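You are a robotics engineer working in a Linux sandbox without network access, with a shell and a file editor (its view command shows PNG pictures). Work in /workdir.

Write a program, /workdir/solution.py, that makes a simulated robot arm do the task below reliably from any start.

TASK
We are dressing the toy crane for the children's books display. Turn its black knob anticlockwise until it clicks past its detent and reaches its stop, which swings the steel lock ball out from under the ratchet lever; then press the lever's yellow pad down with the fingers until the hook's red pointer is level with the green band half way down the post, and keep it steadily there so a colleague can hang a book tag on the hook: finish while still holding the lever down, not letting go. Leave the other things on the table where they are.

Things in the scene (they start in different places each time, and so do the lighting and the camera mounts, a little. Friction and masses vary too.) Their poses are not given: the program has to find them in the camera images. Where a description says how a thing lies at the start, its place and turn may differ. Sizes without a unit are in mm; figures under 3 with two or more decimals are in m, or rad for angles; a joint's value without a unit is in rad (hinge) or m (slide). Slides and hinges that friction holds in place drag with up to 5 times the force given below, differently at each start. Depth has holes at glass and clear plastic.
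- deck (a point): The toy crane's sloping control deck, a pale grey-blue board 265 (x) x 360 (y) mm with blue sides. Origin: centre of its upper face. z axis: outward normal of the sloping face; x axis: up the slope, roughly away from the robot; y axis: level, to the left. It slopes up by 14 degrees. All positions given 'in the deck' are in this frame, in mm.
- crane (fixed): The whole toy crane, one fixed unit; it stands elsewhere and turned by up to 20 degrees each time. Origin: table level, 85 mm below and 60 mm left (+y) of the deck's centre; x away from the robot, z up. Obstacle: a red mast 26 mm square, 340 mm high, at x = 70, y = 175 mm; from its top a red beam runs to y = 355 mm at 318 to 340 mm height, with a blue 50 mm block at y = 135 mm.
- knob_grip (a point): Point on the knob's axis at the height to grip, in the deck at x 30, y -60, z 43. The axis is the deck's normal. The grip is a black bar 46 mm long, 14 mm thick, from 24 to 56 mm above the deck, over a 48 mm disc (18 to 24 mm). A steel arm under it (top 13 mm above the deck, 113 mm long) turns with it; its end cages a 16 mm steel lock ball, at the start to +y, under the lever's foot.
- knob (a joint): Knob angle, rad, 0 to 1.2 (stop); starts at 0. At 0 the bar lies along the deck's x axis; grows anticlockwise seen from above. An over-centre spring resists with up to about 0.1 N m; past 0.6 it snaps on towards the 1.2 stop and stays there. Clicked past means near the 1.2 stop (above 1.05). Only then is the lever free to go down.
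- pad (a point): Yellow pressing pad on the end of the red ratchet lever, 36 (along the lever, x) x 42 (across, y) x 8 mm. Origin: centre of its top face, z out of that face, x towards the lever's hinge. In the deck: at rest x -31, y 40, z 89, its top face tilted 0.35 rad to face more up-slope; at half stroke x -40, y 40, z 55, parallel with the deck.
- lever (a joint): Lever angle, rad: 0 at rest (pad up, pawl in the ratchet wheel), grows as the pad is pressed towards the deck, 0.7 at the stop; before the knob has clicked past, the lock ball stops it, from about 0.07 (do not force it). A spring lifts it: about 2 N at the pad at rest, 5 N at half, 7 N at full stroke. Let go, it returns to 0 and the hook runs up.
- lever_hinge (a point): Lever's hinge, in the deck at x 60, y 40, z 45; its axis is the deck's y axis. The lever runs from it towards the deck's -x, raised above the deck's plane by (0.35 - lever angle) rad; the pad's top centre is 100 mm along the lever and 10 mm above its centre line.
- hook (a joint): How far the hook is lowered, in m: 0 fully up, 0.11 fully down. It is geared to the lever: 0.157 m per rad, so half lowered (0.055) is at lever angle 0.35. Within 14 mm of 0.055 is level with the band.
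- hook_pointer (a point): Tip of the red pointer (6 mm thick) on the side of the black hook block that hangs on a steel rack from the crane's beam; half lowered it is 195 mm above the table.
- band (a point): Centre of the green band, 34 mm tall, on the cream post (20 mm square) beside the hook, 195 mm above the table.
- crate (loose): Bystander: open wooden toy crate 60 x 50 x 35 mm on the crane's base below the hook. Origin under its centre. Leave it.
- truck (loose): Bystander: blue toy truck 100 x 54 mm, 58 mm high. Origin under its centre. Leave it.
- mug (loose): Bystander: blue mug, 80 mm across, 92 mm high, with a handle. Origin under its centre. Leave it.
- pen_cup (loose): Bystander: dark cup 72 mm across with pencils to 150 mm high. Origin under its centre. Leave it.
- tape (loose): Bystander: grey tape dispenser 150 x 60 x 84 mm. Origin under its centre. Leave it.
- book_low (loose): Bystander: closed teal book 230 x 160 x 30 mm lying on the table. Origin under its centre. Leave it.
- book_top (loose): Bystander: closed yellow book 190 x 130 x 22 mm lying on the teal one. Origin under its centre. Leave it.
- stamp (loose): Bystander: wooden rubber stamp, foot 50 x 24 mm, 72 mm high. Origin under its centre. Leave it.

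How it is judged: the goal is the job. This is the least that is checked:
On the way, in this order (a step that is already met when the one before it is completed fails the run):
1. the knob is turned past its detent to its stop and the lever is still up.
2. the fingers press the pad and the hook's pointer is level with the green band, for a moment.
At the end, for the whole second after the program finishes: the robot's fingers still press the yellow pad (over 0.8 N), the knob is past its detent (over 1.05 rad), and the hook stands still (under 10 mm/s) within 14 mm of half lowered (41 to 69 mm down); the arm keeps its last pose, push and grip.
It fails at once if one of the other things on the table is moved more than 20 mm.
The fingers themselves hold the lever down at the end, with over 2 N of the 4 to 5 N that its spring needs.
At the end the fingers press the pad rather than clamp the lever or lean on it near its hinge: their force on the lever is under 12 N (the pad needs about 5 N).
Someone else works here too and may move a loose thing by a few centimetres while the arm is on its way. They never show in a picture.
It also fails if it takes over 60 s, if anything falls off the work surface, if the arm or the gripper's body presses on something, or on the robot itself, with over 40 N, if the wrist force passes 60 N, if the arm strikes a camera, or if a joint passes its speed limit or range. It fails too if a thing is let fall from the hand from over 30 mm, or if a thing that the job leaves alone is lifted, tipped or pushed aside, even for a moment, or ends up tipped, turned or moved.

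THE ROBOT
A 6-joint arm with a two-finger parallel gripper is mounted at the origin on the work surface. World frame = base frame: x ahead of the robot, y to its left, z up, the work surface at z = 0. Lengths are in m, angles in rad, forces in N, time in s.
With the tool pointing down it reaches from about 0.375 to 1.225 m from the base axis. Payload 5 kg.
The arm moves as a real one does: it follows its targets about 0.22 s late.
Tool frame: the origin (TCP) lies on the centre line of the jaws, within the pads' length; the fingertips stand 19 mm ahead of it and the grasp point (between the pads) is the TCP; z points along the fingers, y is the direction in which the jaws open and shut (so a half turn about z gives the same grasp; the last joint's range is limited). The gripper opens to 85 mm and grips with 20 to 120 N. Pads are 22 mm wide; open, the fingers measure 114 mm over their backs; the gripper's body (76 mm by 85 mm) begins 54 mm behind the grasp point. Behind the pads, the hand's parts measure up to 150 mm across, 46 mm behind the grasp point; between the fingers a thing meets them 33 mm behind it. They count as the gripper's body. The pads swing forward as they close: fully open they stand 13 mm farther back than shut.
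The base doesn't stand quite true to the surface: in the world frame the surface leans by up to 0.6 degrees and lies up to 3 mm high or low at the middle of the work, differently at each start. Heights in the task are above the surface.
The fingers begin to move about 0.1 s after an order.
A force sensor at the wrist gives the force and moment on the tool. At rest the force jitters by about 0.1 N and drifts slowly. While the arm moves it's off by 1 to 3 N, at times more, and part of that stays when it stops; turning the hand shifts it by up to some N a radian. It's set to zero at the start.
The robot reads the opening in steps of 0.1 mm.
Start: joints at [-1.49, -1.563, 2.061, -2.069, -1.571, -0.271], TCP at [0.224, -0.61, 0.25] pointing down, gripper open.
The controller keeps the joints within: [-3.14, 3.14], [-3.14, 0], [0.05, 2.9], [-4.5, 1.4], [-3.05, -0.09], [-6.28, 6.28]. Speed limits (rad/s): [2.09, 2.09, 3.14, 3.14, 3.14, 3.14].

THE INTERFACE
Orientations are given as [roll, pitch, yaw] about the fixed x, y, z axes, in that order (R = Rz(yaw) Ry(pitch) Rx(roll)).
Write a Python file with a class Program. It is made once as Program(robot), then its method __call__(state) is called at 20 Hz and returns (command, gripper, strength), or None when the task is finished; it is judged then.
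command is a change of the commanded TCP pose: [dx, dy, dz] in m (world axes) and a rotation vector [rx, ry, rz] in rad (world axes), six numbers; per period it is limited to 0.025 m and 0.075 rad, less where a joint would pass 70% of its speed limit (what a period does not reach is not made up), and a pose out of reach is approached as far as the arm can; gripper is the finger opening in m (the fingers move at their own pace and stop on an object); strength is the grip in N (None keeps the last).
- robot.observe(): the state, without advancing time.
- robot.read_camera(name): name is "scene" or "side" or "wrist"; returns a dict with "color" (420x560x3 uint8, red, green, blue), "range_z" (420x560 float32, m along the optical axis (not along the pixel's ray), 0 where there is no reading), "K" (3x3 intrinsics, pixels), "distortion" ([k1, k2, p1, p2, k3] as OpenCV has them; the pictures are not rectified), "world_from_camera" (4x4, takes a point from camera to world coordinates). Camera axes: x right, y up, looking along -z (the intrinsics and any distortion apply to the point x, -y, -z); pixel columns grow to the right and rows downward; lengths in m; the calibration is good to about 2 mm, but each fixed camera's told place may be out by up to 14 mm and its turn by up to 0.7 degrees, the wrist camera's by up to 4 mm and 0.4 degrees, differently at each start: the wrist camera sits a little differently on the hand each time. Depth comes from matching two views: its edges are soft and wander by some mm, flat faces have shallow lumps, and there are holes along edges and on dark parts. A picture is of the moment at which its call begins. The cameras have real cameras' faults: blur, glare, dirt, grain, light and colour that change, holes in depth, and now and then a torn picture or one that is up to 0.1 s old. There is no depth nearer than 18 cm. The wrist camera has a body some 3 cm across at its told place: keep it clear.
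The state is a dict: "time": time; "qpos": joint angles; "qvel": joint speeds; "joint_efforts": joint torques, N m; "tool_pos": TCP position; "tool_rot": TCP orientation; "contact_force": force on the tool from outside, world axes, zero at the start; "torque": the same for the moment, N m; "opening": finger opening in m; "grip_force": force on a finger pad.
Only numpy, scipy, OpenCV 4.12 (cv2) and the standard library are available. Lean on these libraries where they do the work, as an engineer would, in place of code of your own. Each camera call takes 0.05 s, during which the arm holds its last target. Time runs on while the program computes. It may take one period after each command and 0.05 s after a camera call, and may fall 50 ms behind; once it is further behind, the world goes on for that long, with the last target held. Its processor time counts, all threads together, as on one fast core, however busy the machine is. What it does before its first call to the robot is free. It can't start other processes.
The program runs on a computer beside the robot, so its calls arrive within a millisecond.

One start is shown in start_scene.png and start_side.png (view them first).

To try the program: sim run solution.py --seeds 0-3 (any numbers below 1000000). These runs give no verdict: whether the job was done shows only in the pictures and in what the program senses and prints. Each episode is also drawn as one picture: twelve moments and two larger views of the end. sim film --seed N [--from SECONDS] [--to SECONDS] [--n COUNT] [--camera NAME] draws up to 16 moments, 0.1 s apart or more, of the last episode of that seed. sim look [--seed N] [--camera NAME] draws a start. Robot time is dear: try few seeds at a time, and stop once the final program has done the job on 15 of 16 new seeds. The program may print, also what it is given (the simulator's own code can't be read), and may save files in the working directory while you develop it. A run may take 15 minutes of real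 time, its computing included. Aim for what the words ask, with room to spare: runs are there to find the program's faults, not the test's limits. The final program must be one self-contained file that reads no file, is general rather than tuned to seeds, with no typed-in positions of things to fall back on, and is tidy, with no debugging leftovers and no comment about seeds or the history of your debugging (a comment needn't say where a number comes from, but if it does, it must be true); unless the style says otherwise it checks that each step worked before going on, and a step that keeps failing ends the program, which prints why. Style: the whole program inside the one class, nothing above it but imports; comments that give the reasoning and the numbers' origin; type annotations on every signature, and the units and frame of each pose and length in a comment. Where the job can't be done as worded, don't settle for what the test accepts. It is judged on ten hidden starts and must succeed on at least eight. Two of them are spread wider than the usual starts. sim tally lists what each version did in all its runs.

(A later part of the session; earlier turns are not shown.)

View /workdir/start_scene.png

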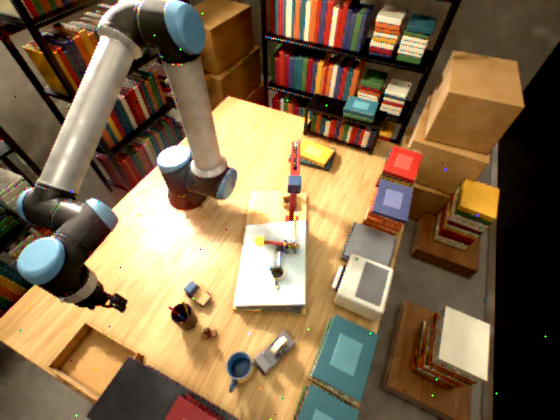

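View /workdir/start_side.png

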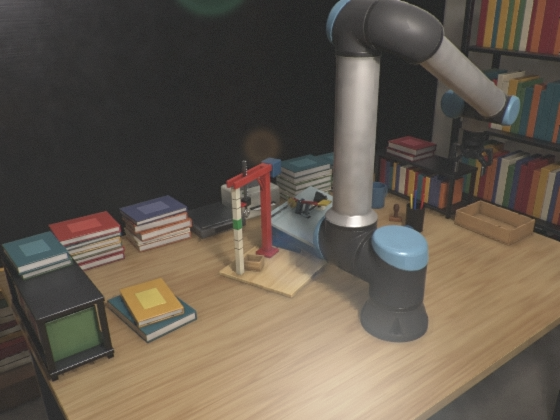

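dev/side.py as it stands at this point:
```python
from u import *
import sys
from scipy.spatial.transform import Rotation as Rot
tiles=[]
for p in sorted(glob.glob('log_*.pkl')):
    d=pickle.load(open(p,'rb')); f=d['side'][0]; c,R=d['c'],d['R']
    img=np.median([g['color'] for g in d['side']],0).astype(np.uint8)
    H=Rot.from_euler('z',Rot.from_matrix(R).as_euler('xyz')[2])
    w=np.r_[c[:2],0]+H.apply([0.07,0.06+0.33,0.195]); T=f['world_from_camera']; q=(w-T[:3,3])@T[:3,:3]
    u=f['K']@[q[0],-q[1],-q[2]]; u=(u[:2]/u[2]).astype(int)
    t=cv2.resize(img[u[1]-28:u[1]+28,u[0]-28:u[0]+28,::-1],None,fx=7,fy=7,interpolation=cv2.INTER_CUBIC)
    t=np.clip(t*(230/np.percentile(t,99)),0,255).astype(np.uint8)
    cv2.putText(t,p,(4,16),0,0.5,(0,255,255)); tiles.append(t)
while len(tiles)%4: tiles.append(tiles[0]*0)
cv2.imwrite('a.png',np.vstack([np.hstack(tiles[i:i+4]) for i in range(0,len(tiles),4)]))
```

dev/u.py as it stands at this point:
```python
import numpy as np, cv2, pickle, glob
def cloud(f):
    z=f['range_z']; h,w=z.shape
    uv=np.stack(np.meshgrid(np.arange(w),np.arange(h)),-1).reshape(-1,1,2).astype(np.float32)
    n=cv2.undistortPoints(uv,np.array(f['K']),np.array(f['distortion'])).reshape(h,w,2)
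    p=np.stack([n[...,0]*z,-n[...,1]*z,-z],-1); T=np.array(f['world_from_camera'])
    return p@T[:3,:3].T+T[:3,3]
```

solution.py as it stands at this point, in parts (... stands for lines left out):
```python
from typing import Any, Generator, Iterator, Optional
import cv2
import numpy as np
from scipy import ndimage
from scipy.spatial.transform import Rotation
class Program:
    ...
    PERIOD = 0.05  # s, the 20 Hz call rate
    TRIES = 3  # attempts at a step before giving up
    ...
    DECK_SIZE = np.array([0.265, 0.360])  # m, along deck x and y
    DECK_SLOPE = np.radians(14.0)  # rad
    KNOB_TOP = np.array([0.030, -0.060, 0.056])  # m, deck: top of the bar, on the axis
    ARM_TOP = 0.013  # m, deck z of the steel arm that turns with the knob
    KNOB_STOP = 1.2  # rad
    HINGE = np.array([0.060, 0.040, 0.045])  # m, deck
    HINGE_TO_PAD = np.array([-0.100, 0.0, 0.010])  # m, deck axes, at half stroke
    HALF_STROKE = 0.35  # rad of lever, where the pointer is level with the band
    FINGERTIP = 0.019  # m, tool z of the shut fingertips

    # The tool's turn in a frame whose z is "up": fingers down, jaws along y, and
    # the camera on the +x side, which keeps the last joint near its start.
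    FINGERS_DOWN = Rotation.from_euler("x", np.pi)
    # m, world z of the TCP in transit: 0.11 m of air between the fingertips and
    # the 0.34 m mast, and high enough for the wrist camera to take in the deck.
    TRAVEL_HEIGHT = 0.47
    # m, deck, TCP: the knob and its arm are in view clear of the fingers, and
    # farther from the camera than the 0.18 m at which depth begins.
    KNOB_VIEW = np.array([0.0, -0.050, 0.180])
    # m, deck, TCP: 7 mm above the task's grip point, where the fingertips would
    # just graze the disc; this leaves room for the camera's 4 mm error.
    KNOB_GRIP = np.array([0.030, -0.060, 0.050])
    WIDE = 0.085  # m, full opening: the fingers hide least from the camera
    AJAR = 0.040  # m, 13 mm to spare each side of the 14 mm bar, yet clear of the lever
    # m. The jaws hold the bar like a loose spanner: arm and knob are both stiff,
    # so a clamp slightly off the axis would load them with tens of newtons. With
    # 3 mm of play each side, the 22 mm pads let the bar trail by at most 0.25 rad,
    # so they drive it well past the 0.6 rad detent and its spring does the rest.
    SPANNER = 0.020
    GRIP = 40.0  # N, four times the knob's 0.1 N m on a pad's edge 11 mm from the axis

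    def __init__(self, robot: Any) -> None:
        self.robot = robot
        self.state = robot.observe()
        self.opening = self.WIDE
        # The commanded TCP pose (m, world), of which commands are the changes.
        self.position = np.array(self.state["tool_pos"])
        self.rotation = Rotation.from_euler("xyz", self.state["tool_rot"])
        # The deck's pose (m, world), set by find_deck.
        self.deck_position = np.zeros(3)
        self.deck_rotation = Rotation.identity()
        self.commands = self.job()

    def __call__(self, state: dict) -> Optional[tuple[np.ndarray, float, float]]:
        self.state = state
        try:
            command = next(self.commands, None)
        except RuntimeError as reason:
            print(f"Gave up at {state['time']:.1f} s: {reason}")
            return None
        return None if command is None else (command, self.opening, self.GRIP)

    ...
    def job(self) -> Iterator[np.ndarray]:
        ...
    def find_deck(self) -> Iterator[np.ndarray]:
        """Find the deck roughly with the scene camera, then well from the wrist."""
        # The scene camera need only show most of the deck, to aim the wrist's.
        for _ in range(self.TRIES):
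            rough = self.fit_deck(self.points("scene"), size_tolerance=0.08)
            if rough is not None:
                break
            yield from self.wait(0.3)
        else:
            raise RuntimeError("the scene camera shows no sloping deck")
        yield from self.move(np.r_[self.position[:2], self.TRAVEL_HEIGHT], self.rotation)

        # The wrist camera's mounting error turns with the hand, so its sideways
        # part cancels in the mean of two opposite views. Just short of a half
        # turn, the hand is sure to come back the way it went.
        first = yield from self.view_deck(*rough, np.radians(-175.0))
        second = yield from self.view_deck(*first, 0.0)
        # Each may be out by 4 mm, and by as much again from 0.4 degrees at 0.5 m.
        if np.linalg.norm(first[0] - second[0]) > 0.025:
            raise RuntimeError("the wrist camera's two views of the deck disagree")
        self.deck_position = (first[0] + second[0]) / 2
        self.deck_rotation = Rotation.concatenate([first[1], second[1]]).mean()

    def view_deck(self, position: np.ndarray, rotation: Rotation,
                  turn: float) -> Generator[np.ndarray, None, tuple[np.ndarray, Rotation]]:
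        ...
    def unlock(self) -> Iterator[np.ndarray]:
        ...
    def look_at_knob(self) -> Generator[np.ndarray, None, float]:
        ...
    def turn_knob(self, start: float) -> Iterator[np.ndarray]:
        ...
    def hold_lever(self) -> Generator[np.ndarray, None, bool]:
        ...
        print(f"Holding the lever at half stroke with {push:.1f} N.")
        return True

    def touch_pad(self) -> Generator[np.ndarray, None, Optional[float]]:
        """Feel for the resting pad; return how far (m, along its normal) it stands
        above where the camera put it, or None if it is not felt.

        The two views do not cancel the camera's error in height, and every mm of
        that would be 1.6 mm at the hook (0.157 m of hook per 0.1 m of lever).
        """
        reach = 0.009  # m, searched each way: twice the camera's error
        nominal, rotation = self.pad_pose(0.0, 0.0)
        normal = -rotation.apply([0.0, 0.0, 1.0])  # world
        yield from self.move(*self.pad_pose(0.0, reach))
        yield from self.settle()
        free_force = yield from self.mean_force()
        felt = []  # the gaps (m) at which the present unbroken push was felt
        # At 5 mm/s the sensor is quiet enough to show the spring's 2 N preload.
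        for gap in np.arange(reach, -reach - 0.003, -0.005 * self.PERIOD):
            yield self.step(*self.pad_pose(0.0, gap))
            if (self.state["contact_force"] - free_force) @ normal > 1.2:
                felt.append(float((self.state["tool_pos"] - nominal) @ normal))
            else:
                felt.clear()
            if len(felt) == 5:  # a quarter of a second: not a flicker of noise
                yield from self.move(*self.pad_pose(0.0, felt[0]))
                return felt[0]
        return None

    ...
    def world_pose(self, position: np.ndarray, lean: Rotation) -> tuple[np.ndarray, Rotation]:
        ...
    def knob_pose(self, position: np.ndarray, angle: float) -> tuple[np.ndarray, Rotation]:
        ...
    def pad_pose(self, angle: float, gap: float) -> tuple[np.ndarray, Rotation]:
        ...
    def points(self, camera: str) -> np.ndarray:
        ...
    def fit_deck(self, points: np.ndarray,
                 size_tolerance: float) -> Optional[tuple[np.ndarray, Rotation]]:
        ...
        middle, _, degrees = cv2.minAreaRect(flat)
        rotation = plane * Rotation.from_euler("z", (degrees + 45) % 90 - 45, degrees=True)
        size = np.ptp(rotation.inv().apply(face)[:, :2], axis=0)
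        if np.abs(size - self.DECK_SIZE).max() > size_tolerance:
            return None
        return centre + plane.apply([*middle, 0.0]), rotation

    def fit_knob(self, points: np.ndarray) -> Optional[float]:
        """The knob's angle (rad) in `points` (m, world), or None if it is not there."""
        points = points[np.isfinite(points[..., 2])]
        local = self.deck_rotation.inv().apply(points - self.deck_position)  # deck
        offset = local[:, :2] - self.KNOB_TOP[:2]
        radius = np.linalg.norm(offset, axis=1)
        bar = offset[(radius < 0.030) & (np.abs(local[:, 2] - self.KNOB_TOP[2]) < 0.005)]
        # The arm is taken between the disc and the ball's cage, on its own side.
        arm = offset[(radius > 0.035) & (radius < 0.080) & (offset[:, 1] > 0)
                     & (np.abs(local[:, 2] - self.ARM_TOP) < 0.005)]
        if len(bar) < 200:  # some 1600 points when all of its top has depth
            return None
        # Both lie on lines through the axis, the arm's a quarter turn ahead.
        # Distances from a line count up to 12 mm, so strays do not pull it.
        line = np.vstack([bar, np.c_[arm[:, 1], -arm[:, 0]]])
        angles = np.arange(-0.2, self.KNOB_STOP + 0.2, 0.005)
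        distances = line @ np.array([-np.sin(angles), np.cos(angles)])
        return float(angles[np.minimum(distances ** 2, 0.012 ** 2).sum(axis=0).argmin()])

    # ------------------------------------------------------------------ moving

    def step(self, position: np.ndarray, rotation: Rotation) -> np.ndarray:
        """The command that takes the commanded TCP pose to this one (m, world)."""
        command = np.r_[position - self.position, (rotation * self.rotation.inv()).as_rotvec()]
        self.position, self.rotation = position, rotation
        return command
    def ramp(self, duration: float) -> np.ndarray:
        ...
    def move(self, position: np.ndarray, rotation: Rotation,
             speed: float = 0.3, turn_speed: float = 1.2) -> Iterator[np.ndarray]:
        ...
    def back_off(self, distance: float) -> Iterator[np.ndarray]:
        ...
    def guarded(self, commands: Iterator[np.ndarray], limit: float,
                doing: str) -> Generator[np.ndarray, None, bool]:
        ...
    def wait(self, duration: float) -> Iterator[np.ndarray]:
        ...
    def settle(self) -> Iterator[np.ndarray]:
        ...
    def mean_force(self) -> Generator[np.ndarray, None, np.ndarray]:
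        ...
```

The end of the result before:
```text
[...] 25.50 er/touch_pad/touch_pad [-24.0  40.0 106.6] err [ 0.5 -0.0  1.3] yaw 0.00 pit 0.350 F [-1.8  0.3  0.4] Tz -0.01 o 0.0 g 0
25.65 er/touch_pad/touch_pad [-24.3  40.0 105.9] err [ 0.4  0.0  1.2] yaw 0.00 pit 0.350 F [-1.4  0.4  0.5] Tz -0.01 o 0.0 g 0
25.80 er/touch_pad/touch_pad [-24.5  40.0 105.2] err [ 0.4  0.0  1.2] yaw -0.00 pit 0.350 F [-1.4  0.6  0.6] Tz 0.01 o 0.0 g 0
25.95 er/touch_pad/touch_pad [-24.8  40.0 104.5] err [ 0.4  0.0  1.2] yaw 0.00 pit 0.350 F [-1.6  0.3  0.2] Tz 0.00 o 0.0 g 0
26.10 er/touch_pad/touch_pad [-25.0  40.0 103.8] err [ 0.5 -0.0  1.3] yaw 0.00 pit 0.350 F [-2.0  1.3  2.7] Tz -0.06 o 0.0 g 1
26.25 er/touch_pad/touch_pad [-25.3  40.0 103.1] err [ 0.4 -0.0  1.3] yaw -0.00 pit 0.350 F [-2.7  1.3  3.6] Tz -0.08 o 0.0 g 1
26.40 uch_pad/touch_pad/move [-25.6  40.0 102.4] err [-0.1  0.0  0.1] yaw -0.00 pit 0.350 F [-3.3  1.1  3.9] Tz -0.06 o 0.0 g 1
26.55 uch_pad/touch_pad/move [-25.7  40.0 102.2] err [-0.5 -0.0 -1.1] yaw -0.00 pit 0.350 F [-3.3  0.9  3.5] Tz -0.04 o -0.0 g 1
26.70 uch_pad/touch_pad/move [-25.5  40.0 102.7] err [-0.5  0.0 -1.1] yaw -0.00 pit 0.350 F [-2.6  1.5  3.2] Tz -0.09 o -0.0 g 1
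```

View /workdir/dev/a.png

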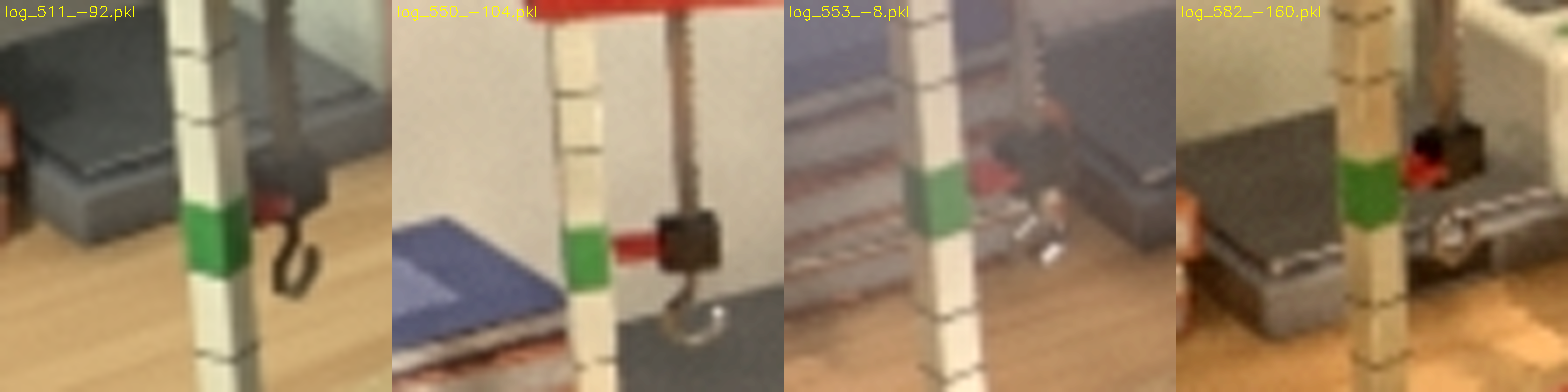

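```bash
cd /workdir; python3 - <<'E'
s=open('solution.py').read()
def rep(a,b):
    global s
    assert s.count(a)==1,a
    s=s.replace(a,b)
rep('''        self.deck_rotation = Rotation.identity()
''','''        self.deck_rotation = Rotation.identity()
        # The same as it appears to the wrist camera with the hand square to the
        # deck: in this frame, later pictures are free of the camera's error.
        self.apparent_deck = (self.deck_position, self.deck_rotation)
''')
rep('''second[1]]).mean()
''','''second[1]]).mean()
        self.apparent_deck = second
''')
rep('''        local = self.deck_rotation.inv().apply(points - self.deck_position)  # deck
''','''        position, rotation = self.apparent_deck
        local = rotation.inv().apply(points - position)  # m, deck
''')
rep("GRIP = 40.0  # N, four times","GRIP = 30.0  # N, three times")
rep('''        The two views do not cancel the camera's error in height, and every mm of
        that would be 1.6 mm at the hook (0.157 m of hook per 0.1 m of lever).
''','''        The two views do not cancel the camera's error in height, and every mm of
        that would be 1.6 mm at the hook (0.157 m per rad, on a 0.1 m lever).
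''')
open('solution.py','w').write(s)
E
rm dev/log_*; cat solution.py dev/wrap.txt > dev/w.py; sim run dev/w.py --seeds 10-17 | grep -v drawn; cd dev; python3 side.py
```

View /workdir/dev/a.png

```text
seed 10: ran (32.7 s, 0.05 s of it while the program computed)
  peaks (forces smoothed over 0.04 s; joint_speed as a share of its limit): {'wrist_N': 4.6, 'joint_speed': 0.49}
  printed:
    deck (array([ 0.5967, -0.1051,  0.0888]), array([  0.3, -13.9, -14.2]))
    deck (array([ 0.594 , -0.1209,  0.0841]), array([ -0.1, -13.7, -14.7]))
    deck (array([ 0.5877, -0.111 ,  0.0838]), array([  0.3, -13.5, -14.7]))
    knob -0.01999999999999985 t 11.25
    knob 1.1850000000000012 t 21.6
    The knob rests at 1.19 rad.
    touch 0.0011029324393566505
    Holding the lever at half stroke with 4.8 N.
    log 590_-115
seed 11: ran (32.35 s)
  peaks (forces smoothed over 0.04 s; joint_speed as a share of its limit): {'wrist_N': 5.08, 'joint_speed': 0.51}
  printed:
    deck (array([ 0.48  , -0.1242,  0.0798]), array([ -0.3, -13.8, -12.2]))
    deck (array([ 0.4981, -0.1137,  0.082 ]), array([  0.3, -14.4, -13.1]))
    deck (array([ 0.4863, -0.1172,  0.0816]), array([ -0.5, -14.1, -12.6]))
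    knob -0.024999999999999856 t 10.75
    knob 1.1600000000000013 t 21.1
    The knob rests at 1.16 rad.
    touch 0.0003539392225688141
    Holding the lever at half stroke with 4.9 N.
    log 492_-115
seed 12: ran (33.9 s, 0.05 s of it while the program computed)
  peaks (forces smoothed over 0.04 s; joint_speed as a share of its limit): {'wrist_N': 8.02, 'joint_speed': 0.42}
  printed:
    deck (array([0.5701, 0.0095, 0.0742]), array([ -0.6, -14.7,   6.3]))
    deck (array([0.5637, 0.0124, 0.0899]), array([ -0.4, -14.6,   6.1]))
    deck (array([0.5626, 0.0172, 0.0898]), array([ -0.2, -14.3,   6.2]))
    knob -0.009999999999999842 t 11.55
    knob 1.2100000000000013 t 21.9
    The knob rests at 1.21 rad.
    touch -0.003406300369008036
    Holding the lever at half stroke with 5.6 N.
    log 563_14
seed 13: ran (33.55 s)
  peaks (forces smoothed over 0.04 s; joint_speed as a share of its limit): {'wrist_N': 8.08, 'joint_speed': 0.44}
  printed:
    deck (array([ 0.5442, -0.0094,  0.0816]), array([  0.1, -13.9,  -1.7]))
    deck (array([ 0.5474, -0.005 ,  0.0865]), array([  0.4, -13.6,  -1.9]))
    deck (array([ 0.5471, -0.0097,  0.0862]), array([ -0. , -13.9,  -1.9]))
    knob -0.004999999999999838 t 11.4
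    knob 1.1950000000000014 t 21.85
    The knob rests at 1.20 rad.
    touch -0.0018814835369315337
    Holding the lever at half stroke with 5.4 N.
    log 547_-7
seed 14: ran (33.15 s)
  peaks (forces smoothed over 0.04 s; joint_speed as a share of its limit): {'wrist_N': 5.73, 'joint_speed': 0.42}
  printed:
    deck (array([0.5059, 0.0131, 0.0914]), array([  0.4, -14.7,  10.3]))
    deck (array([0.5162, 0.0022, 0.085 ]), array([ -0.4, -14.3,   9.5]))
    deck (array([0.5104, 0.0022, 0.0848]), array([ -0.1, -14.2,   9.4]))
    knob -0.014999999999999847 t 11.45
    knob 1.1900000000000013 t 21.8
    The knob rests at 1.19 rad.
    touch -0.00014295552109484992
    Holding the lever at half stroke with 5.1 N.
    log 513_2
seed 15: ran (33.45 s)
  peaks (forces smoothed over 0.04 s; joint_speed as a share of its limit): {'wrist_N': 8.25, 'joint_speed': 0.46}
  printed:
    deck (array([ 0.5086, -0.0733,  0.0782]), array([  1.2, -14.1,  -2.3]))
    deck (array([ 0.5122, -0.0808,  0.085 ]), array([  0.4, -14.6,  -2.4]))
    deck (array([ 0.5059, -0.0706,  0.0848]), array([  0.7, -13.7,  -2.5]))
    knob -0.02999999999999986 t 11.1
    knob 1.1950000000000014 t 21.45
    The knob rests at 1.20 rad.
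    touch -0.0033719255842020925
    Holding the lever at half stroke with 5.8 N.
    log 509_-75
seed 16: ran (32.7 s)
  peaks (forces smoothed over 0.04 s; joint_speed as a share of its limit): {'wrist_N': 7.66, 'joint_speed': 0.47}
  printed:
    deck (array([ 0.496 , -0.1319,  0.0824]), array([  0.3, -14.1,   4.4]))
    deck (array([ 0.4944, -0.1402,  0.0897]), array([ -0. , -14.1,   4.3]))
    deck (array([ 0.4856, -0.1396,  0.0895]), array([ -0.4, -13.8,   4.5]))
    knob -0.024999999999999856 t 10.7
    knob 1.1850000000000012 t 21.05
    The knob rests at 1.19 rad.
    touch -0.0016641490745670409
    Holding the lever at half stroke with 5.5 N.
    log 490_-139
seed 17: ran (33.15 s)
  peaks (forces smoothed over 0.04 s; joint_speed as a share of its limit): {'wrist_N': 7.9, 'joint_speed': 0.48}
  printed:
    deck (array([ 0.5371, -0.1747,  0.0864]), array([  0.4, -14. ,   1.5]))
    deck (array([ 0.5304, -0.179 ,  0.089 ]), array([  0.7, -14.2,   0.6]))
    deck (array([ 0.5326, -0.1778,  0.0886]), array([  0.3, -14.1,   0.7]))
    knob -0.014999999999999847 t 10.6
    knob 1.1900000000000013 t 20.95
    The knob rests at 1.19 rad.
    touch -0.004364009979402633
    Holding the lever at half stroke with 5.3 N.
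    log 531_-178
8 run
```

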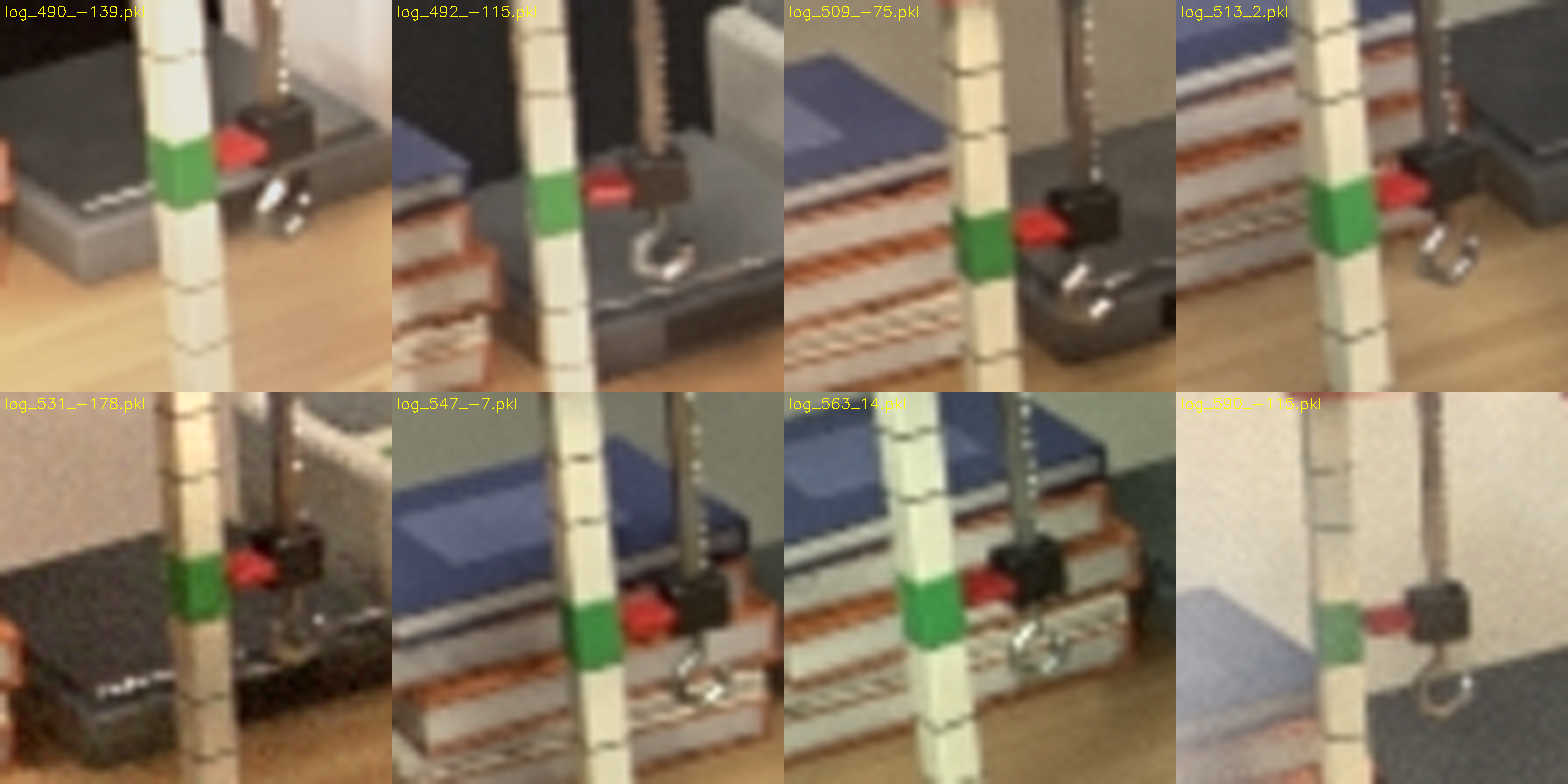

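```bash
cd /workdir/dev; cat > q.py <<'E'
from u import *
from scipy import ndimage
from scipy.spatial.transform import Rotation as Rot
for p in sorted(glob.glob('log_*.pkl')):
    d=pickle.load(open(p,'rb')); f=d['side'][0]; c,R=d['c'],d['R']
    img=np.median([g['color'] for g in d['side']],0).astype(float)+1
    H=Rot.from_euler('z',Rot.from_matrix(R).as_euler('xyz')[2]); T=f['world_from_camera']; K=f['K']; o=T[:3,3]
    w=np.r_[c[:2],0]+H.apply([0.07,0.06+0.345,0.195]); q=(w-o)@T[:3,:3]; u=K@[q[0],-q[1],-q[2]]; u=(u[:2]/u[2]).astype(int)
    t=img[u[1]-20:u[1]+20,u[0]-20:u[0]+25]
    def blob(sc,m=None):
        sc=ndimage.gaussian_filter(sc,0.8)
        if m is not None: sc=np.where(m,sc,-9)
        k=np.unravel_index(sc.argmax(),sc.shape); L,_=ndimage.label(sc>0.55*sc.max()); return np.array(ndimage.center_of_mass(L==L[k]))
    g=blob(t[...,1]-np.maximum(t[...,0],t[...,2])); yy,xx=np.indices(t.shape[:2])
    r=blob(t[...,0]-1.3*t[...,1],(xx>g[1]+3)&(xx<g[1]+13)&(abs(yy-g[0])<12))
    ray=lambda a:T[:3,:3]@(np.linalg.solve(K,[a[1]+u[0]-20,a[0]+u[1]-20,1])*[1,-1,-1])
    rg,rr=ray(g),ray(r); B=o+rg*np.linalg.norm(w-o)/np.linalg.norm(rg)
    n=H.apply([1,0,0]); P=o+rr*((B-o)@n)/(rr@n)
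    out=[]
    for k in d['knob']:
        L=(k[np.isfinite(k[...,2])]-c)@R*1e3; off=L[:,:2]-[30,-60]; rad=np.linalg.norm(off,axis=1)
        bar=off[(rad<35)&(abs(L[:,2]-56)<5)]; arm=off[(rad>35)&(rad<80)&(off[:,1]>0)&(abs(L[:,2]-13)<4)]
        def ang(x): v=np.linalg.svd(x-x.mean(0),full_matrices=False)[2][0]; return (np.arctan2(v[1],v[0])+0.3)%np.pi-0.3
        out.append('bar %.3f (%d) arm %.3f (%d)'%(ang(bar),len(bar),ang(arm)-np.pi/2,len(arm)))
    print(p,'pointer above band mm %.1f'%((P-B)[2]*1e3),'along %.0f'%(H.inv().apply(P-B)[1]*1e3),out)
E
python3 q.py
```

```text
log_490_-139.pkl pointer above band mm 1.9 along -30 ['bar -0.010 (1622) arm -0.116 (924)', 'bar 1.198 (1735) arm 1.198 (799)']
log_492_-115.pkl pointer above band mm 2.3 along -26 ['bar 0.008 (1670) arm -0.006 (916)', 'bar 1.198 (1705) arm 1.193 (788)']
log_509_-75.pkl pointer above band mm 2.6 along -27 ['bar 0.010 (1638) arm -0.049 (922)', 'bar 1.202 (1726) arm 1.205 (793)']
log_513_2.pkl pointer above band mm 3.7 along -28 ['bar 0.007 (1687) arm -0.101 (980)', 'bar 1.202 (1755) arm 1.201 (806)']
log_531_-178.pkl pointer above band mm 3.0 along -27 ['bar 0.007 (1633) arm -0.015 (949)', 'bar 1.198 (1722) arm 1.204 (768)']
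log_547_-7.pkl pointer above band mm 1.2 along -26 ['bar -0.005 (1708) arm -0.027 (946)', 'bar 1.208 (1792) arm 1.201 (791)']
log_563_14.pkl pointer above band mm 3.0 along -28 ['bar -0.002 (1695) arm -0.024 (961)', 'bar 1.198 (1739) arm 1.190 (795)']
log_590_-115.pkl pointer above band mm 4.9 along -26 ['bar 0.005 (1666) arm -0.080 (927)', 'bar 1.197 (1713) arm 1.200 (777)']
```

```bash
cd /workdir; python3 - <<'E'
s=open('solution.py').read()
def between(a,b,new):
    global s
    i=s.index(a); j=s.index(b,i); s=s[:i]+new+s[j:]
def rep(a,b):
    global s
    assert s.count(a)==1,a
    s=s.replace(a,b)
between("        # The same as it appears","        self.commands","")
rep("        self.apparent_deck = second\n","")
between("    ARM_TOP","    KNOB_STOP","")
between("    def fit_knob","    # ------------------------------------------------------------------ moving",'''    def fit_knob(self, points: np.ndarray) -> Optional[float]:
        """The knob's angle (rad) in `points` (m, world), or None if it is not there."""
        points = points[np.isfinite(points[..., 2])]
        local = self.deck_rotation.inv().apply(points - self.deck_position)  # m, deck
        offset = local - self.KNOB_TOP
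        # The bar's top: its 23 mm half length, with room for the camera's error.
        bar = offset[(np.hypot(offset[:, 0], offset[:, 1]) < 0.035)
                     & (np.abs(offset[:, 2]) < 0.005), :2]
        if len(bar) < 400:  # some 1700 points when all of it has depth
            return None
        along = np.linalg.svd(bar - bar.mean(axis=0), full_matrices=False)[2][0]
        # The bar's ends look alike, but the knob turns less than a quarter turn.
        return float(np.arctan(along[1] / along[0]))

''')
rep('''the knob and its arm are in view clear of the fingers, and
    # farther from the camera than the 0.18 m at which depth begins.''','''the knob is in view clear of the fingers, and farther from
    # the camera than the 0.18 m at which depth begins.''')
rep("(np.abs(offset[:, 2]) < 0.005), :2]","(np.abs(offset[:, 2]) < 0.005), :2]")
open('solution.py','w').write(s)
E
cat > dev/fault.txt <<'E'

Base=Program
class Program(Base):
    n=0
    def unlock(s):
        s.n+=1
        if s.n==1:   # pretend it is unlocked: the lever meets the lock ball
            yield from s.look_at_knob()
        else:
            yield from super().unlock()
E
cat solution.py dev/fault.txt > dev/f.py; sim run dev/f.py --seeds 20; cat solution.py
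```

```text
seed 20: ran (41.65 s)
  peaks (forces smoothed over 0.04 s; joint_speed as a share of its limit): {'wrist_N': 18.24, 'joint_speed': 0.49}
  printed:
    Over 12 N while pressing the lever.
    The knob rests at 1.20 rad.
    Holding the lever at half stroke with 5.7 N.
seed 20 drawn, picture: /workdir/pics/film_22_20.png
1 run
from typing import Any, Generator, Iterator, Optional

import cv2
import numpy as np
from scipy import ndimage
from scipy.spatial.transform import Rotation


class Program:
    """Unlock the toy crane with its knob, then hold its lever at half stroke.

    Everything to be touched has a known place on the deck, so the program finds
    the deck (in depth only, as the light varies too much to trust colour) and
    works in the deck's frame. The job is a generator that yields one command a
    period; a step that cannot be done raises RuntimeError with the reason.

    Units are m, rad, N and s throughout. Frames are the task's: "world",
    "deck" and "tool".
    """

    PERIOD = 0.05  # s, the 20 Hz call rate
    TRIES = 3  # attempts at a step before giving up

    # Geometry from the task description.
    DECK_SIZE = np.array([0.265, 0.360])  # m, along deck x and y
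    DECK_SLOPE = np.radians(14.0)  # rad
    KNOB_TOP = np.array([0.030, -0.060, 0.056])  # m, deck: top of the bar, on the axis
    KNOB_STOP = 1.2  # rad
    HINGE = np.array([0.060, 0.040, 0.045])  # m, deck
    HINGE_TO_PAD = np.array([-0.100, 0.0, 0.010])  # m, deck axes, at half stroke
    HALF_STROKE = 0.35  # rad of lever, where the pointer is level with the band
    FINGERTIP = 0.019  # m, tool z of the shut fingertips

    # The tool's turn in a frame whose z is "up": fingers down, jaws along y, and
    # the camera on the +x side, which keeps the last joint near its start.
    FINGERS_DOWN = Rotation.from_euler("x", np.pi)
    # m, world z of the TCP in transit: 0.11 m of air between the fingertips and
    # the 0.34 m mast, and high enough for the wrist camera to take in the deck.
    TRAVEL_HEIGHT = 0.47
    # m, deck, TCP: the knob is in view clear of the fingers, and farther from
    # the camera than the 0.18 m at which depth begins.
    KNOB_VIEW = np.array([0.0, -0.050, 0.180])
    # m, deck, TCP: 7 mm above the task's grip point, where the fingertips would
    # just graze the disc; this leaves room for the camera's 4 mm error.
    KNOB_GRIP = np.array([0.030, -0.060, 0.050])
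    WIDE = 0.085  # m, full opening: the fingers hide least from the camera
    AJAR = 0.040  # m, 13 mm to spare each side of the 14 mm bar, yet clear of the lever
    # m. The jaws hold the bar like a loose spanner: arm and knob are both stiff,
    # so a clamp slightly off the axis would load them with tens of newtons. With
    # 3 mm of play each side, the 22 mm pads let the bar trail by at most 0.25 rad,
    # so they drive it well past the 0.6 rad detent and its spring does the rest.
    SPANNER = 0.020
    GRIP = 30.0  # N, three times the knob's 0.1 N m on a pad's edge 11 mm from the axis

    def __init__(self, robot: Any) -> None:
        self.robot = robot
        self.state = robot.observe()
        self.opening = self.WIDE
        # The commanded TCP pose (m, world), of which commands are the changes.
        self.position = np.array(self.state["tool_pos"])
        self.rotation = Rotation.from_euler("xyz", self.state["tool_rot"])
        # The deck's pose (m, world), set by find_deck.
        self.deck_position = np.zeros(3)
        self.deck_rotation = Rotation.identity()
        self.commands = self.job()

    def __call__(self, state: dict) -> Optional[tuple[np.ndarray, float, float]]:
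        self.state = state
        try:
            command = next(self.commands, None)
        except RuntimeError as reason:
            print(f"Gave up at {state['time']:.1f} s: {reason}")
            return None
        return None if command is None else (command, self.opening, self.GRIP)

    # ----------------------------------------------------------------- the job

    def job(self) -> Iterator[np.ndarray]:
        yield from self.find_deck()
        for _ in range(self.TRIES):
            yield from self.unlock()
            if (yield from self.hold_lever()):
                return
            yield from self.back_off(0.070)  # lets the lever rise through its 34 mm
        raise RuntimeError("the lever could not be held at half stroke")

    def find_deck(self) -> Iterator[np.ndarray]:
        """Find the deck roughly with the scene camera, then well from the wrist."""
        # The scene camera need only show most of the deck, to aim the wrist's.
        for _ in range(self.TRIES):
            rough = self.fit_deck(self.points("scene"), size_tolerance=0.08)
            if rough is not None:
                break
            yield from self.wait(0.3)
        else:
            raise RuntimeError("the scene camera shows no sloping deck")
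        yield from self.move(np.r_[self.position[:2], self.TRAVEL_HEIGHT], self.rotation)

        # The wrist camera's mounting error turns with the hand, so its sideways
        # part cancels in the mean of two opposite views. Just short of a half
        # turn, the hand is sure to come back the way it went.
        first = yield from self.view_deck(*rough, np.radians(-175.0))
        second = yield from self.view_deck(*first, 0.0)
        # Each may be out by 4 mm, and by as much again from 0.4 degrees at 0.5 m.
        if np.linalg.norm(first[0] - second[0]) > 0.025:
            raise RuntimeError("the wrist camera's two views of the deck disagree")
        self.deck_position = (first[0] + second[0]) / 2
        self.deck_rotation = Rotation.concatenate([first[1], second[1]]).mean()

    def view_deck(self, position: np.ndarray, rotation: Rotation,
                  turn: float) -> Generator[np.ndarray, None, tuple[np.ndarray, Rotation]]:
        """Measure the deck's pose (m, world) from over where it is thought to be,
        with the hand turned by `turn` (rad) from the deck's heading."""
        heading = Rotation.from_euler("z", rotation.as_euler("xyz")[2] + turn)
        # The camera looks back at the fingers; this offset (m, in the heading's
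        # axes) puts the deck mid-way between them and the top of the picture.
        above = position + heading.apply([0.035, 0.0, 0.0])
        for attempt in range(self.TRIES):
            # Each further try is 50 mm higher, for a wider view.
            height = self.TRAVEL_HEIGHT + 0.05 * attempt
            yield from self.move(np.r_[above[:2], height], heading * self.FINGERS_DOWN)
            yield from self.settle()
            pose = self.fit_deck(self.points("wrist"), size_tolerance=0.008)
            if pose is not None:
                return pose
        raise RuntimeError("the wrist camera does not show the deck's whole outline")

    def unlock(self) -> Iterator[np.ndarray]:
        """Turn the knob until, let go, it is seen to rest at its stop."""
        for turns in range(self.TRIES + 1):
            angle = yield from self.look_at_knob()
            # Half way between the stop and the 1.05 rad that counts as clicked.
            if angle > 1.125:
                print(f"The knob rests at {angle:.2f} rad.")
                return
            if turns < self.TRIES:
                yield from self.turn_knob(max(angle, 0.0))
        raise RuntimeError(f"the knob stays at {angle:.2f} rad, short of its stop")

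    def look_at_knob(self) -> Generator[np.ndarray, None, float]:
        """Go to the viewing pose and return the knob's angle (rad)."""
        self.opening = self.WIDE
        yield from self.move(*self.knob_pose(self.KNOB_VIEW, 0.0))
        yield from self.settle()
        for _ in range(self.TRIES):
            angle = self.fit_knob(self.points("wrist"))
            if angle is not None:
                return angle
            yield from self.wait(0.3)
        raise RuntimeError("the knob is not seen at its place on the deck")

    def turn_knob(self, start: float) -> Iterator[np.ndarray]:
        """One try: straddle the bar lying at `start` (rad), turn it, back off.

        A try that goes wrong is only broken off; the caller looks at the result.
        """
        clearance = 0.045  # m, deck z: puts the fingertips 20 mm over the bar
        self.opening = self.AJAR
        yield from self.move(*self.knob_pose(self.KNOB_GRIP + [0.0, 0.0, clearance], start))
        yield from self.settle()
        # 10 N is well above the 3 N by which the sensor errs in motion.
        descent = self.move(*self.knob_pose(self.KNOB_GRIP, start), speed=0.04)
        if (yield from self.guarded(descent, 10.0, "coming down to the knob")):
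            yield from self.settle()
            self.opening = self.SPANNER
            yield from self.wait(0.4)
            # 30 N leaves room for 10 N on a pad's edge, and for the sensor's
            # zero shifting by some N as the hand turns.
            turn = self.move(*self.knob_pose(self.KNOB_GRIP, self.KNOB_STOP), turn_speed=0.6)
            if (yield from self.guarded(turn, 30.0, "turning the knob")):
                yield from self.settle()
        self.opening = self.AJAR
        yield from self.wait(0.4)
        yield from self.back_off(clearance)

    def hold_lever(self) -> Generator[np.ndarray, None, bool]:
        """Press the pad to half stroke with the shut fingertips and stay there.

        Starts from the viewing pose, and returns whether the lever is held.
        """
        self.opening = 0.0
        # The sensor's zero depends on the hand's turn, and the hand is now turned
        # as it will be at half stroke: this is the zero for the final check.
        free_force = yield from self.mean_force()
        yield from self.move(*self.pad_pose(0.0, 0.040))
        gap = yield from self.touch_pad()
        if gap is None:
            print("The fingers did not feel the pad.")
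            return False

        # A free lever needs 5 N; more than the 12 N allowed means it is blocked.
        stroke = (self.step(*self.pad_pose(self.HALF_STROKE * share, gap))
                  for share in self.ramp(4.0))
        if not (yield from self.guarded(stroke, 12.0, "pressing the lever")):
            return False
        yield from self.settle()
        force = yield from self.mean_force()
        push = self.deck_rotation.inv().apply(force - free_force)[2]
        # The spring should push back with 4 to 5 N; allow for the sensor's drift.
        if not 2.5 < push < 9.0:
            print(f"The pad pushes back with {push:.1f} N, which is not its spring.")
            return False
        print(f"Holding the lever at half stroke with {push:.1f} N.")
        return True

    def touch_pad(self) -> Generator[np.ndarray, None, Optional[float]]:
        """Feel for the resting pad; return how far (m, along its normal) it stands
        above where the camera put it, or None if it is not felt.

        The two views do not cancel the camera's error in height, and every mm of
        that would be 1.6 mm at the hook (0.157 m per rad, on a 0.1 m lever).
        """
        reach = 0.009  # m, searched each way: twice the camera's error
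        nominal, rotation = self.pad_pose(0.0, 0.0)
        normal = -rotation.apply([0.0, 0.0, 1.0])  # world
        yield from self.move(*self.pad_pose(0.0, reach))
        yield from self.settle()
        free_force = yield from self.mean_force()
        felt = []  # the gaps (m) at which the present unbroken push was felt
        # At 5 mm/s the sensor is quiet enough to show the spring's 2 N preload.
        for gap in np.arange(reach, -reach - 0.003, -0.005 * self.PERIOD):
            yield self.step(*self.pad_pose(0.0, gap))
            if (self.state["contact_force"] - free_force) @ normal > 1.2:
                felt.append(float((self.state["tool_pos"] - nominal) @ normal))
            else:
                felt.clear()
            if len(felt) == 5:  # a quarter of a second: not a flicker of noise
                yield from self.move(*self.pad_pose(0.0, felt[0]))
                return felt[0]
        return None

    # ------------------------------------------------------------------- poses

    def world_pose(self, position: np.ndarray, lean: Rotation) -> tuple[np.ndarray, Rotation]:
        """The world pose of a TCP at `position` (m, deck), turned by `lean` (deck
        axes) from pointing straight into the deck."""
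        return (self.deck_position + self.deck_rotation.apply(position),
                self.deck_rotation * lean * self.FINGERS_DOWN)

    def knob_pose(self, position: np.ndarray, angle: float) -> tuple[np.ndarray, Rotation]:
        """TCP pose (m, world) at `position` (m, deck), square to the bar at `angle` (rad)."""
        return self.world_pose(position, Rotation.from_euler("z", angle))

    def pad_pose(self, angle: float, gap: float) -> tuple[np.ndarray, Rotation]:
        """TCP pose (m, world) with the fingertips `gap` (m) over the pad's centre
        at lever `angle` (rad). The hand swings with the lever about its hinge, so
        the fingertips stay flat on the pad and do not rub along it."""
        swing = Rotation.from_euler("y", self.HALF_STROKE - angle)
        reach = self.HINGE_TO_PAD + [0.0, 0.0, self.FINGERTIP + gap]
        return self.world_pose(self.HINGE + swing.apply(reach), swing)

    # ------------------------------------------------------------------ seeing

    def points(self, camera: str) -> np.ndarray:
        """A camera's depth as rows x columns x 3 points (m, world), NaN at holes.

        The arm must be still: three pictures are merged, which fills most holes
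        and outvotes a torn one.
        """
        shots = [self.robot.read_camera(camera) for _ in range(3)]
        depths = np.sort([shot["range_z"] for shot in shots], axis=0)
        depth = np.where(depths[1] > 0, depths[1], depths[2])
        depth[depth <= 0] = np.nan
        shot = shots[-1]
        pixels = np.indices(depth.shape, dtype=np.float32)[::-1].reshape(2, -1).T
        rays = cv2.undistortPoints(np.ascontiguousarray(pixels)[:, None],
                                   np.array(shot["K"]), np.array(shot["distortion"]))
        rays = rays.reshape(*depth.shape, 2)
        local = np.dstack([rays[..., 0] * depth, -rays[..., 1] * depth, -depth])
        pose = np.array(shot["world_from_camera"])
        return local @ pose[:3, :3].T + pose[:3, 3]

    def fit_deck(self, points: np.ndarray,
                 size_tolerance: float) -> Optional[tuple[np.ndarray, Rotation]]:
        """The deck's pose (m, world) in `points` (m, world), or None if they show
        no board of its slope and, to within `size_tolerance` (m), its size."""
        # The face lies 0.085 +- 0.032 m high, ahead of the robot and in its
        # reach; 25 mm more each way allows for the scene camera's error.
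        radius = np.hypot(points[..., 0], points[..., 1])
        likely = ((np.abs(points[..., 2] - 0.085) < 0.057) & (points[..., 0] > 0)
                  & (radius > 0.25) & (radius < 1.25))
        candidates = points[likely]
        if len(candidates) < 1000:
            return None

        # Of all 9 mm slabs at the deck's slope, take the one with most points.
        # The crane turns up to 20 degrees; the search covers twice that.
        most = 0
        for heading in np.radians(np.arange(-40, 41, 4)):
            up = Rotation.from_euler("yz", [-self.DECK_SLOPE, heading]).apply([0, 0, 1])
            counts, edges = np.histogram(candidates @ up, bins=400, range=(-0.6, 0.6))
            counts = np.convolve(counts, np.ones(3), "same")
            if counts.max() > most:
                most, normal, level = counts.max(), up, edges[counts.argmax()] + 0.0015
        if most == 0:
            return None

        # Refit to the slab's largest patch, shedding the thin strips where it
        # cuts through other things.
        for _ in range(3):
            in_slab = likely & (np.abs(points @ normal - level) < 0.006)
            patches = cv2.morphologyEx(in_slab.astype(np.uint8), cv2.MORPH_CLOSE, np.ones((3, 3)))
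            patches = cv2.morphologyEx(patches, cv2.MORPH_OPEN, np.ones((5, 5)))
            labels, count = ndimage.label(patches)
            if count == 0:
                return None
            face = points[in_slab & (labels == 1 + np.bincount(labels.ravel())[1:].argmax())]
            centre = face.mean(axis=0)
            normal = np.linalg.svd(face - centre, full_matrices=False)[2][2]
            normal *= np.sign(normal[2])
            level = centre @ normal
        if abs(np.arccos(normal[2]) - self.DECK_SLOPE) > np.radians(3.0):
            return None

        # The slope tells which way x points; the outline gives centre and turn.
        across = np.cross(normal, [0.0, 0.0, 1.0])
        across /= np.linalg.norm(across)
        plane = Rotation.from_matrix(np.c_[np.cross(across, normal), across, normal])
        flat = plane.inv().apply(face - centre)[:, :2].astype(np.float32)
        middle, _, degrees = cv2.minAreaRect(flat)
        rotation = plane * Rotation.from_euler("z", (degrees + 45) % 90 - 45, degrees=True)
        size = np.ptp(rotation.inv().apply(face)[:, :2], axis=0)
        if np.abs(size - self.DECK_SIZE).max() > size_tolerance:
            return None
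        return centre + plane.apply([*middle, 0.0]), rotation

    def fit_knob(self, points: np.ndarray) -> Optional[float]:
        """The knob's angle (rad) in `points` (m, world), or None if it is not there."""
        points = points[np.isfinite(points[..., 2])]
        local = self.deck_rotation.inv().apply(points - self.deck_position)  # m, deck
        offset = local - self.KNOB_TOP
        # The bar's top: its 23 mm half length, with room for the camera's error.
        bar = offset[(np.hypot(offset[:, 0], offset[:, 1]) < 0.035)
                     & (np.abs(offset[:, 2]) < 0.005), :2]
        if len(bar) < 400:  # some 1700 points when all of it has depth
            return None
        along = np.linalg.svd(bar - bar.mean(axis=0), full_matrices=False)[2][0]
        # The bar's ends look alike, but the knob turns less than a quarter turn.
        return float(np.arctan(along[1] / along[0]))

    # ------------------------------------------------------------------ moving

    def step(self, position: np.ndarray, rotation: Rotation) -> np.ndarray:
        """The command that takes the commanded TCP pose to this one (m, world)."""
        command = np.r_[position - self.position, (rotation * self.rotation.inv()).as_rotvec()]
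        self.position, self.rotation = position, rotation
        return command

    def ramp(self, duration: float) -> np.ndarray:
        """Shares rising to 1 over `duration` (s), one a period, gently at both ends."""
        time = np.linspace(0.0, 1.0, int(np.ceil(duration / self.PERIOD)) + 1)[1:]
        return time * time * (3.0 - 2.0 * time)

    def move(self, position: np.ndarray, rotation: Rotation,
             speed: float = 0.3, turn_speed: float = 1.2) -> Iterator[np.ndarray]:
        """Go straight to a TCP pose (m, world), at up to `speed` (m/s) and
        `turn_speed` (rad/s). The defaults are inside the limits on a command
        (0.5 m/s, 1.5 rad/s), so that none gets cut short."""
        start, start_rotation = self.position, self.rotation
        turn = (rotation * start_rotation.inv()).as_rotvec()
        steady = max(np.linalg.norm(position - start) / speed,
                     np.linalg.norm(turn) / turn_speed, 0.3)
        for share in self.ramp(1.5 * steady):  # the ramp peaks at 1.5 times its mean
            yield self.step(start + share * (position - start),
                            Rotation.from_rotvec(share * turn) * start_rotation)

    def back_off(self, distance: float) -> Iterator[np.ndarray]:
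        """Lift the hand by `distance` (m) along the deck's normal."""
        lift = self.deck_rotation.apply([0.0, 0.0, distance])
        yield from self.move(self.position + lift, self.rotation, speed=0.1)

    def guarded(self, commands: Iterator[np.ndarray], limit: float,
                doing: str) -> Generator[np.ndarray, None, bool]:
        """Run `commands`; break off and return False if the force changes by `limit` (N)."""
        before = np.array(self.state["contact_force"])
        for command in commands:
            yield command
            if np.linalg.norm(self.state["contact_force"] - before) > limit:
                print(f"Over {limit:.0f} N while {doing}.")
                # The target runs ahead of the arm: take it back to where the arm is.
                yield self.step(np.array(self.state["tool_pos"]), self.rotation)
                return False
        return True

    def wait(self, duration: float) -> Iterator[np.ndarray]:
        """Hold the commanded pose for `duration` (s)."""
        for _ in range(round(duration / self.PERIOD)):
            yield np.zeros(6)

    def settle(self) -> Iterator[np.ndarray]:
        """Let the arm catch up, and check that it got within 1 mm and 0.005 rad."""
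        for _ in range(self.TRIES):
            yield from self.wait(0.5)  # over twice the arm's lag
            actual = Rotation.from_euler("xyz", self.state["tool_rot"])
            if (np.linalg.norm(self.state["tool_pos"] - self.position) < 0.001
                    and (actual * self.rotation.inv()).magnitude() < 0.005):
                return
        raise RuntimeError(f"the arm does not reach {np.round(self.position, 3)} m")

    def mean_force(self) -> Generator[np.ndarray, None, np.ndarray]:
        """Hold still and return the mean force on the tool (N, world)."""
        readings = []
        for command in self.wait(0.3):
            yield command
            readings.append(self.state["contact_force"])
        return np.mean(readings, axis=0)
```

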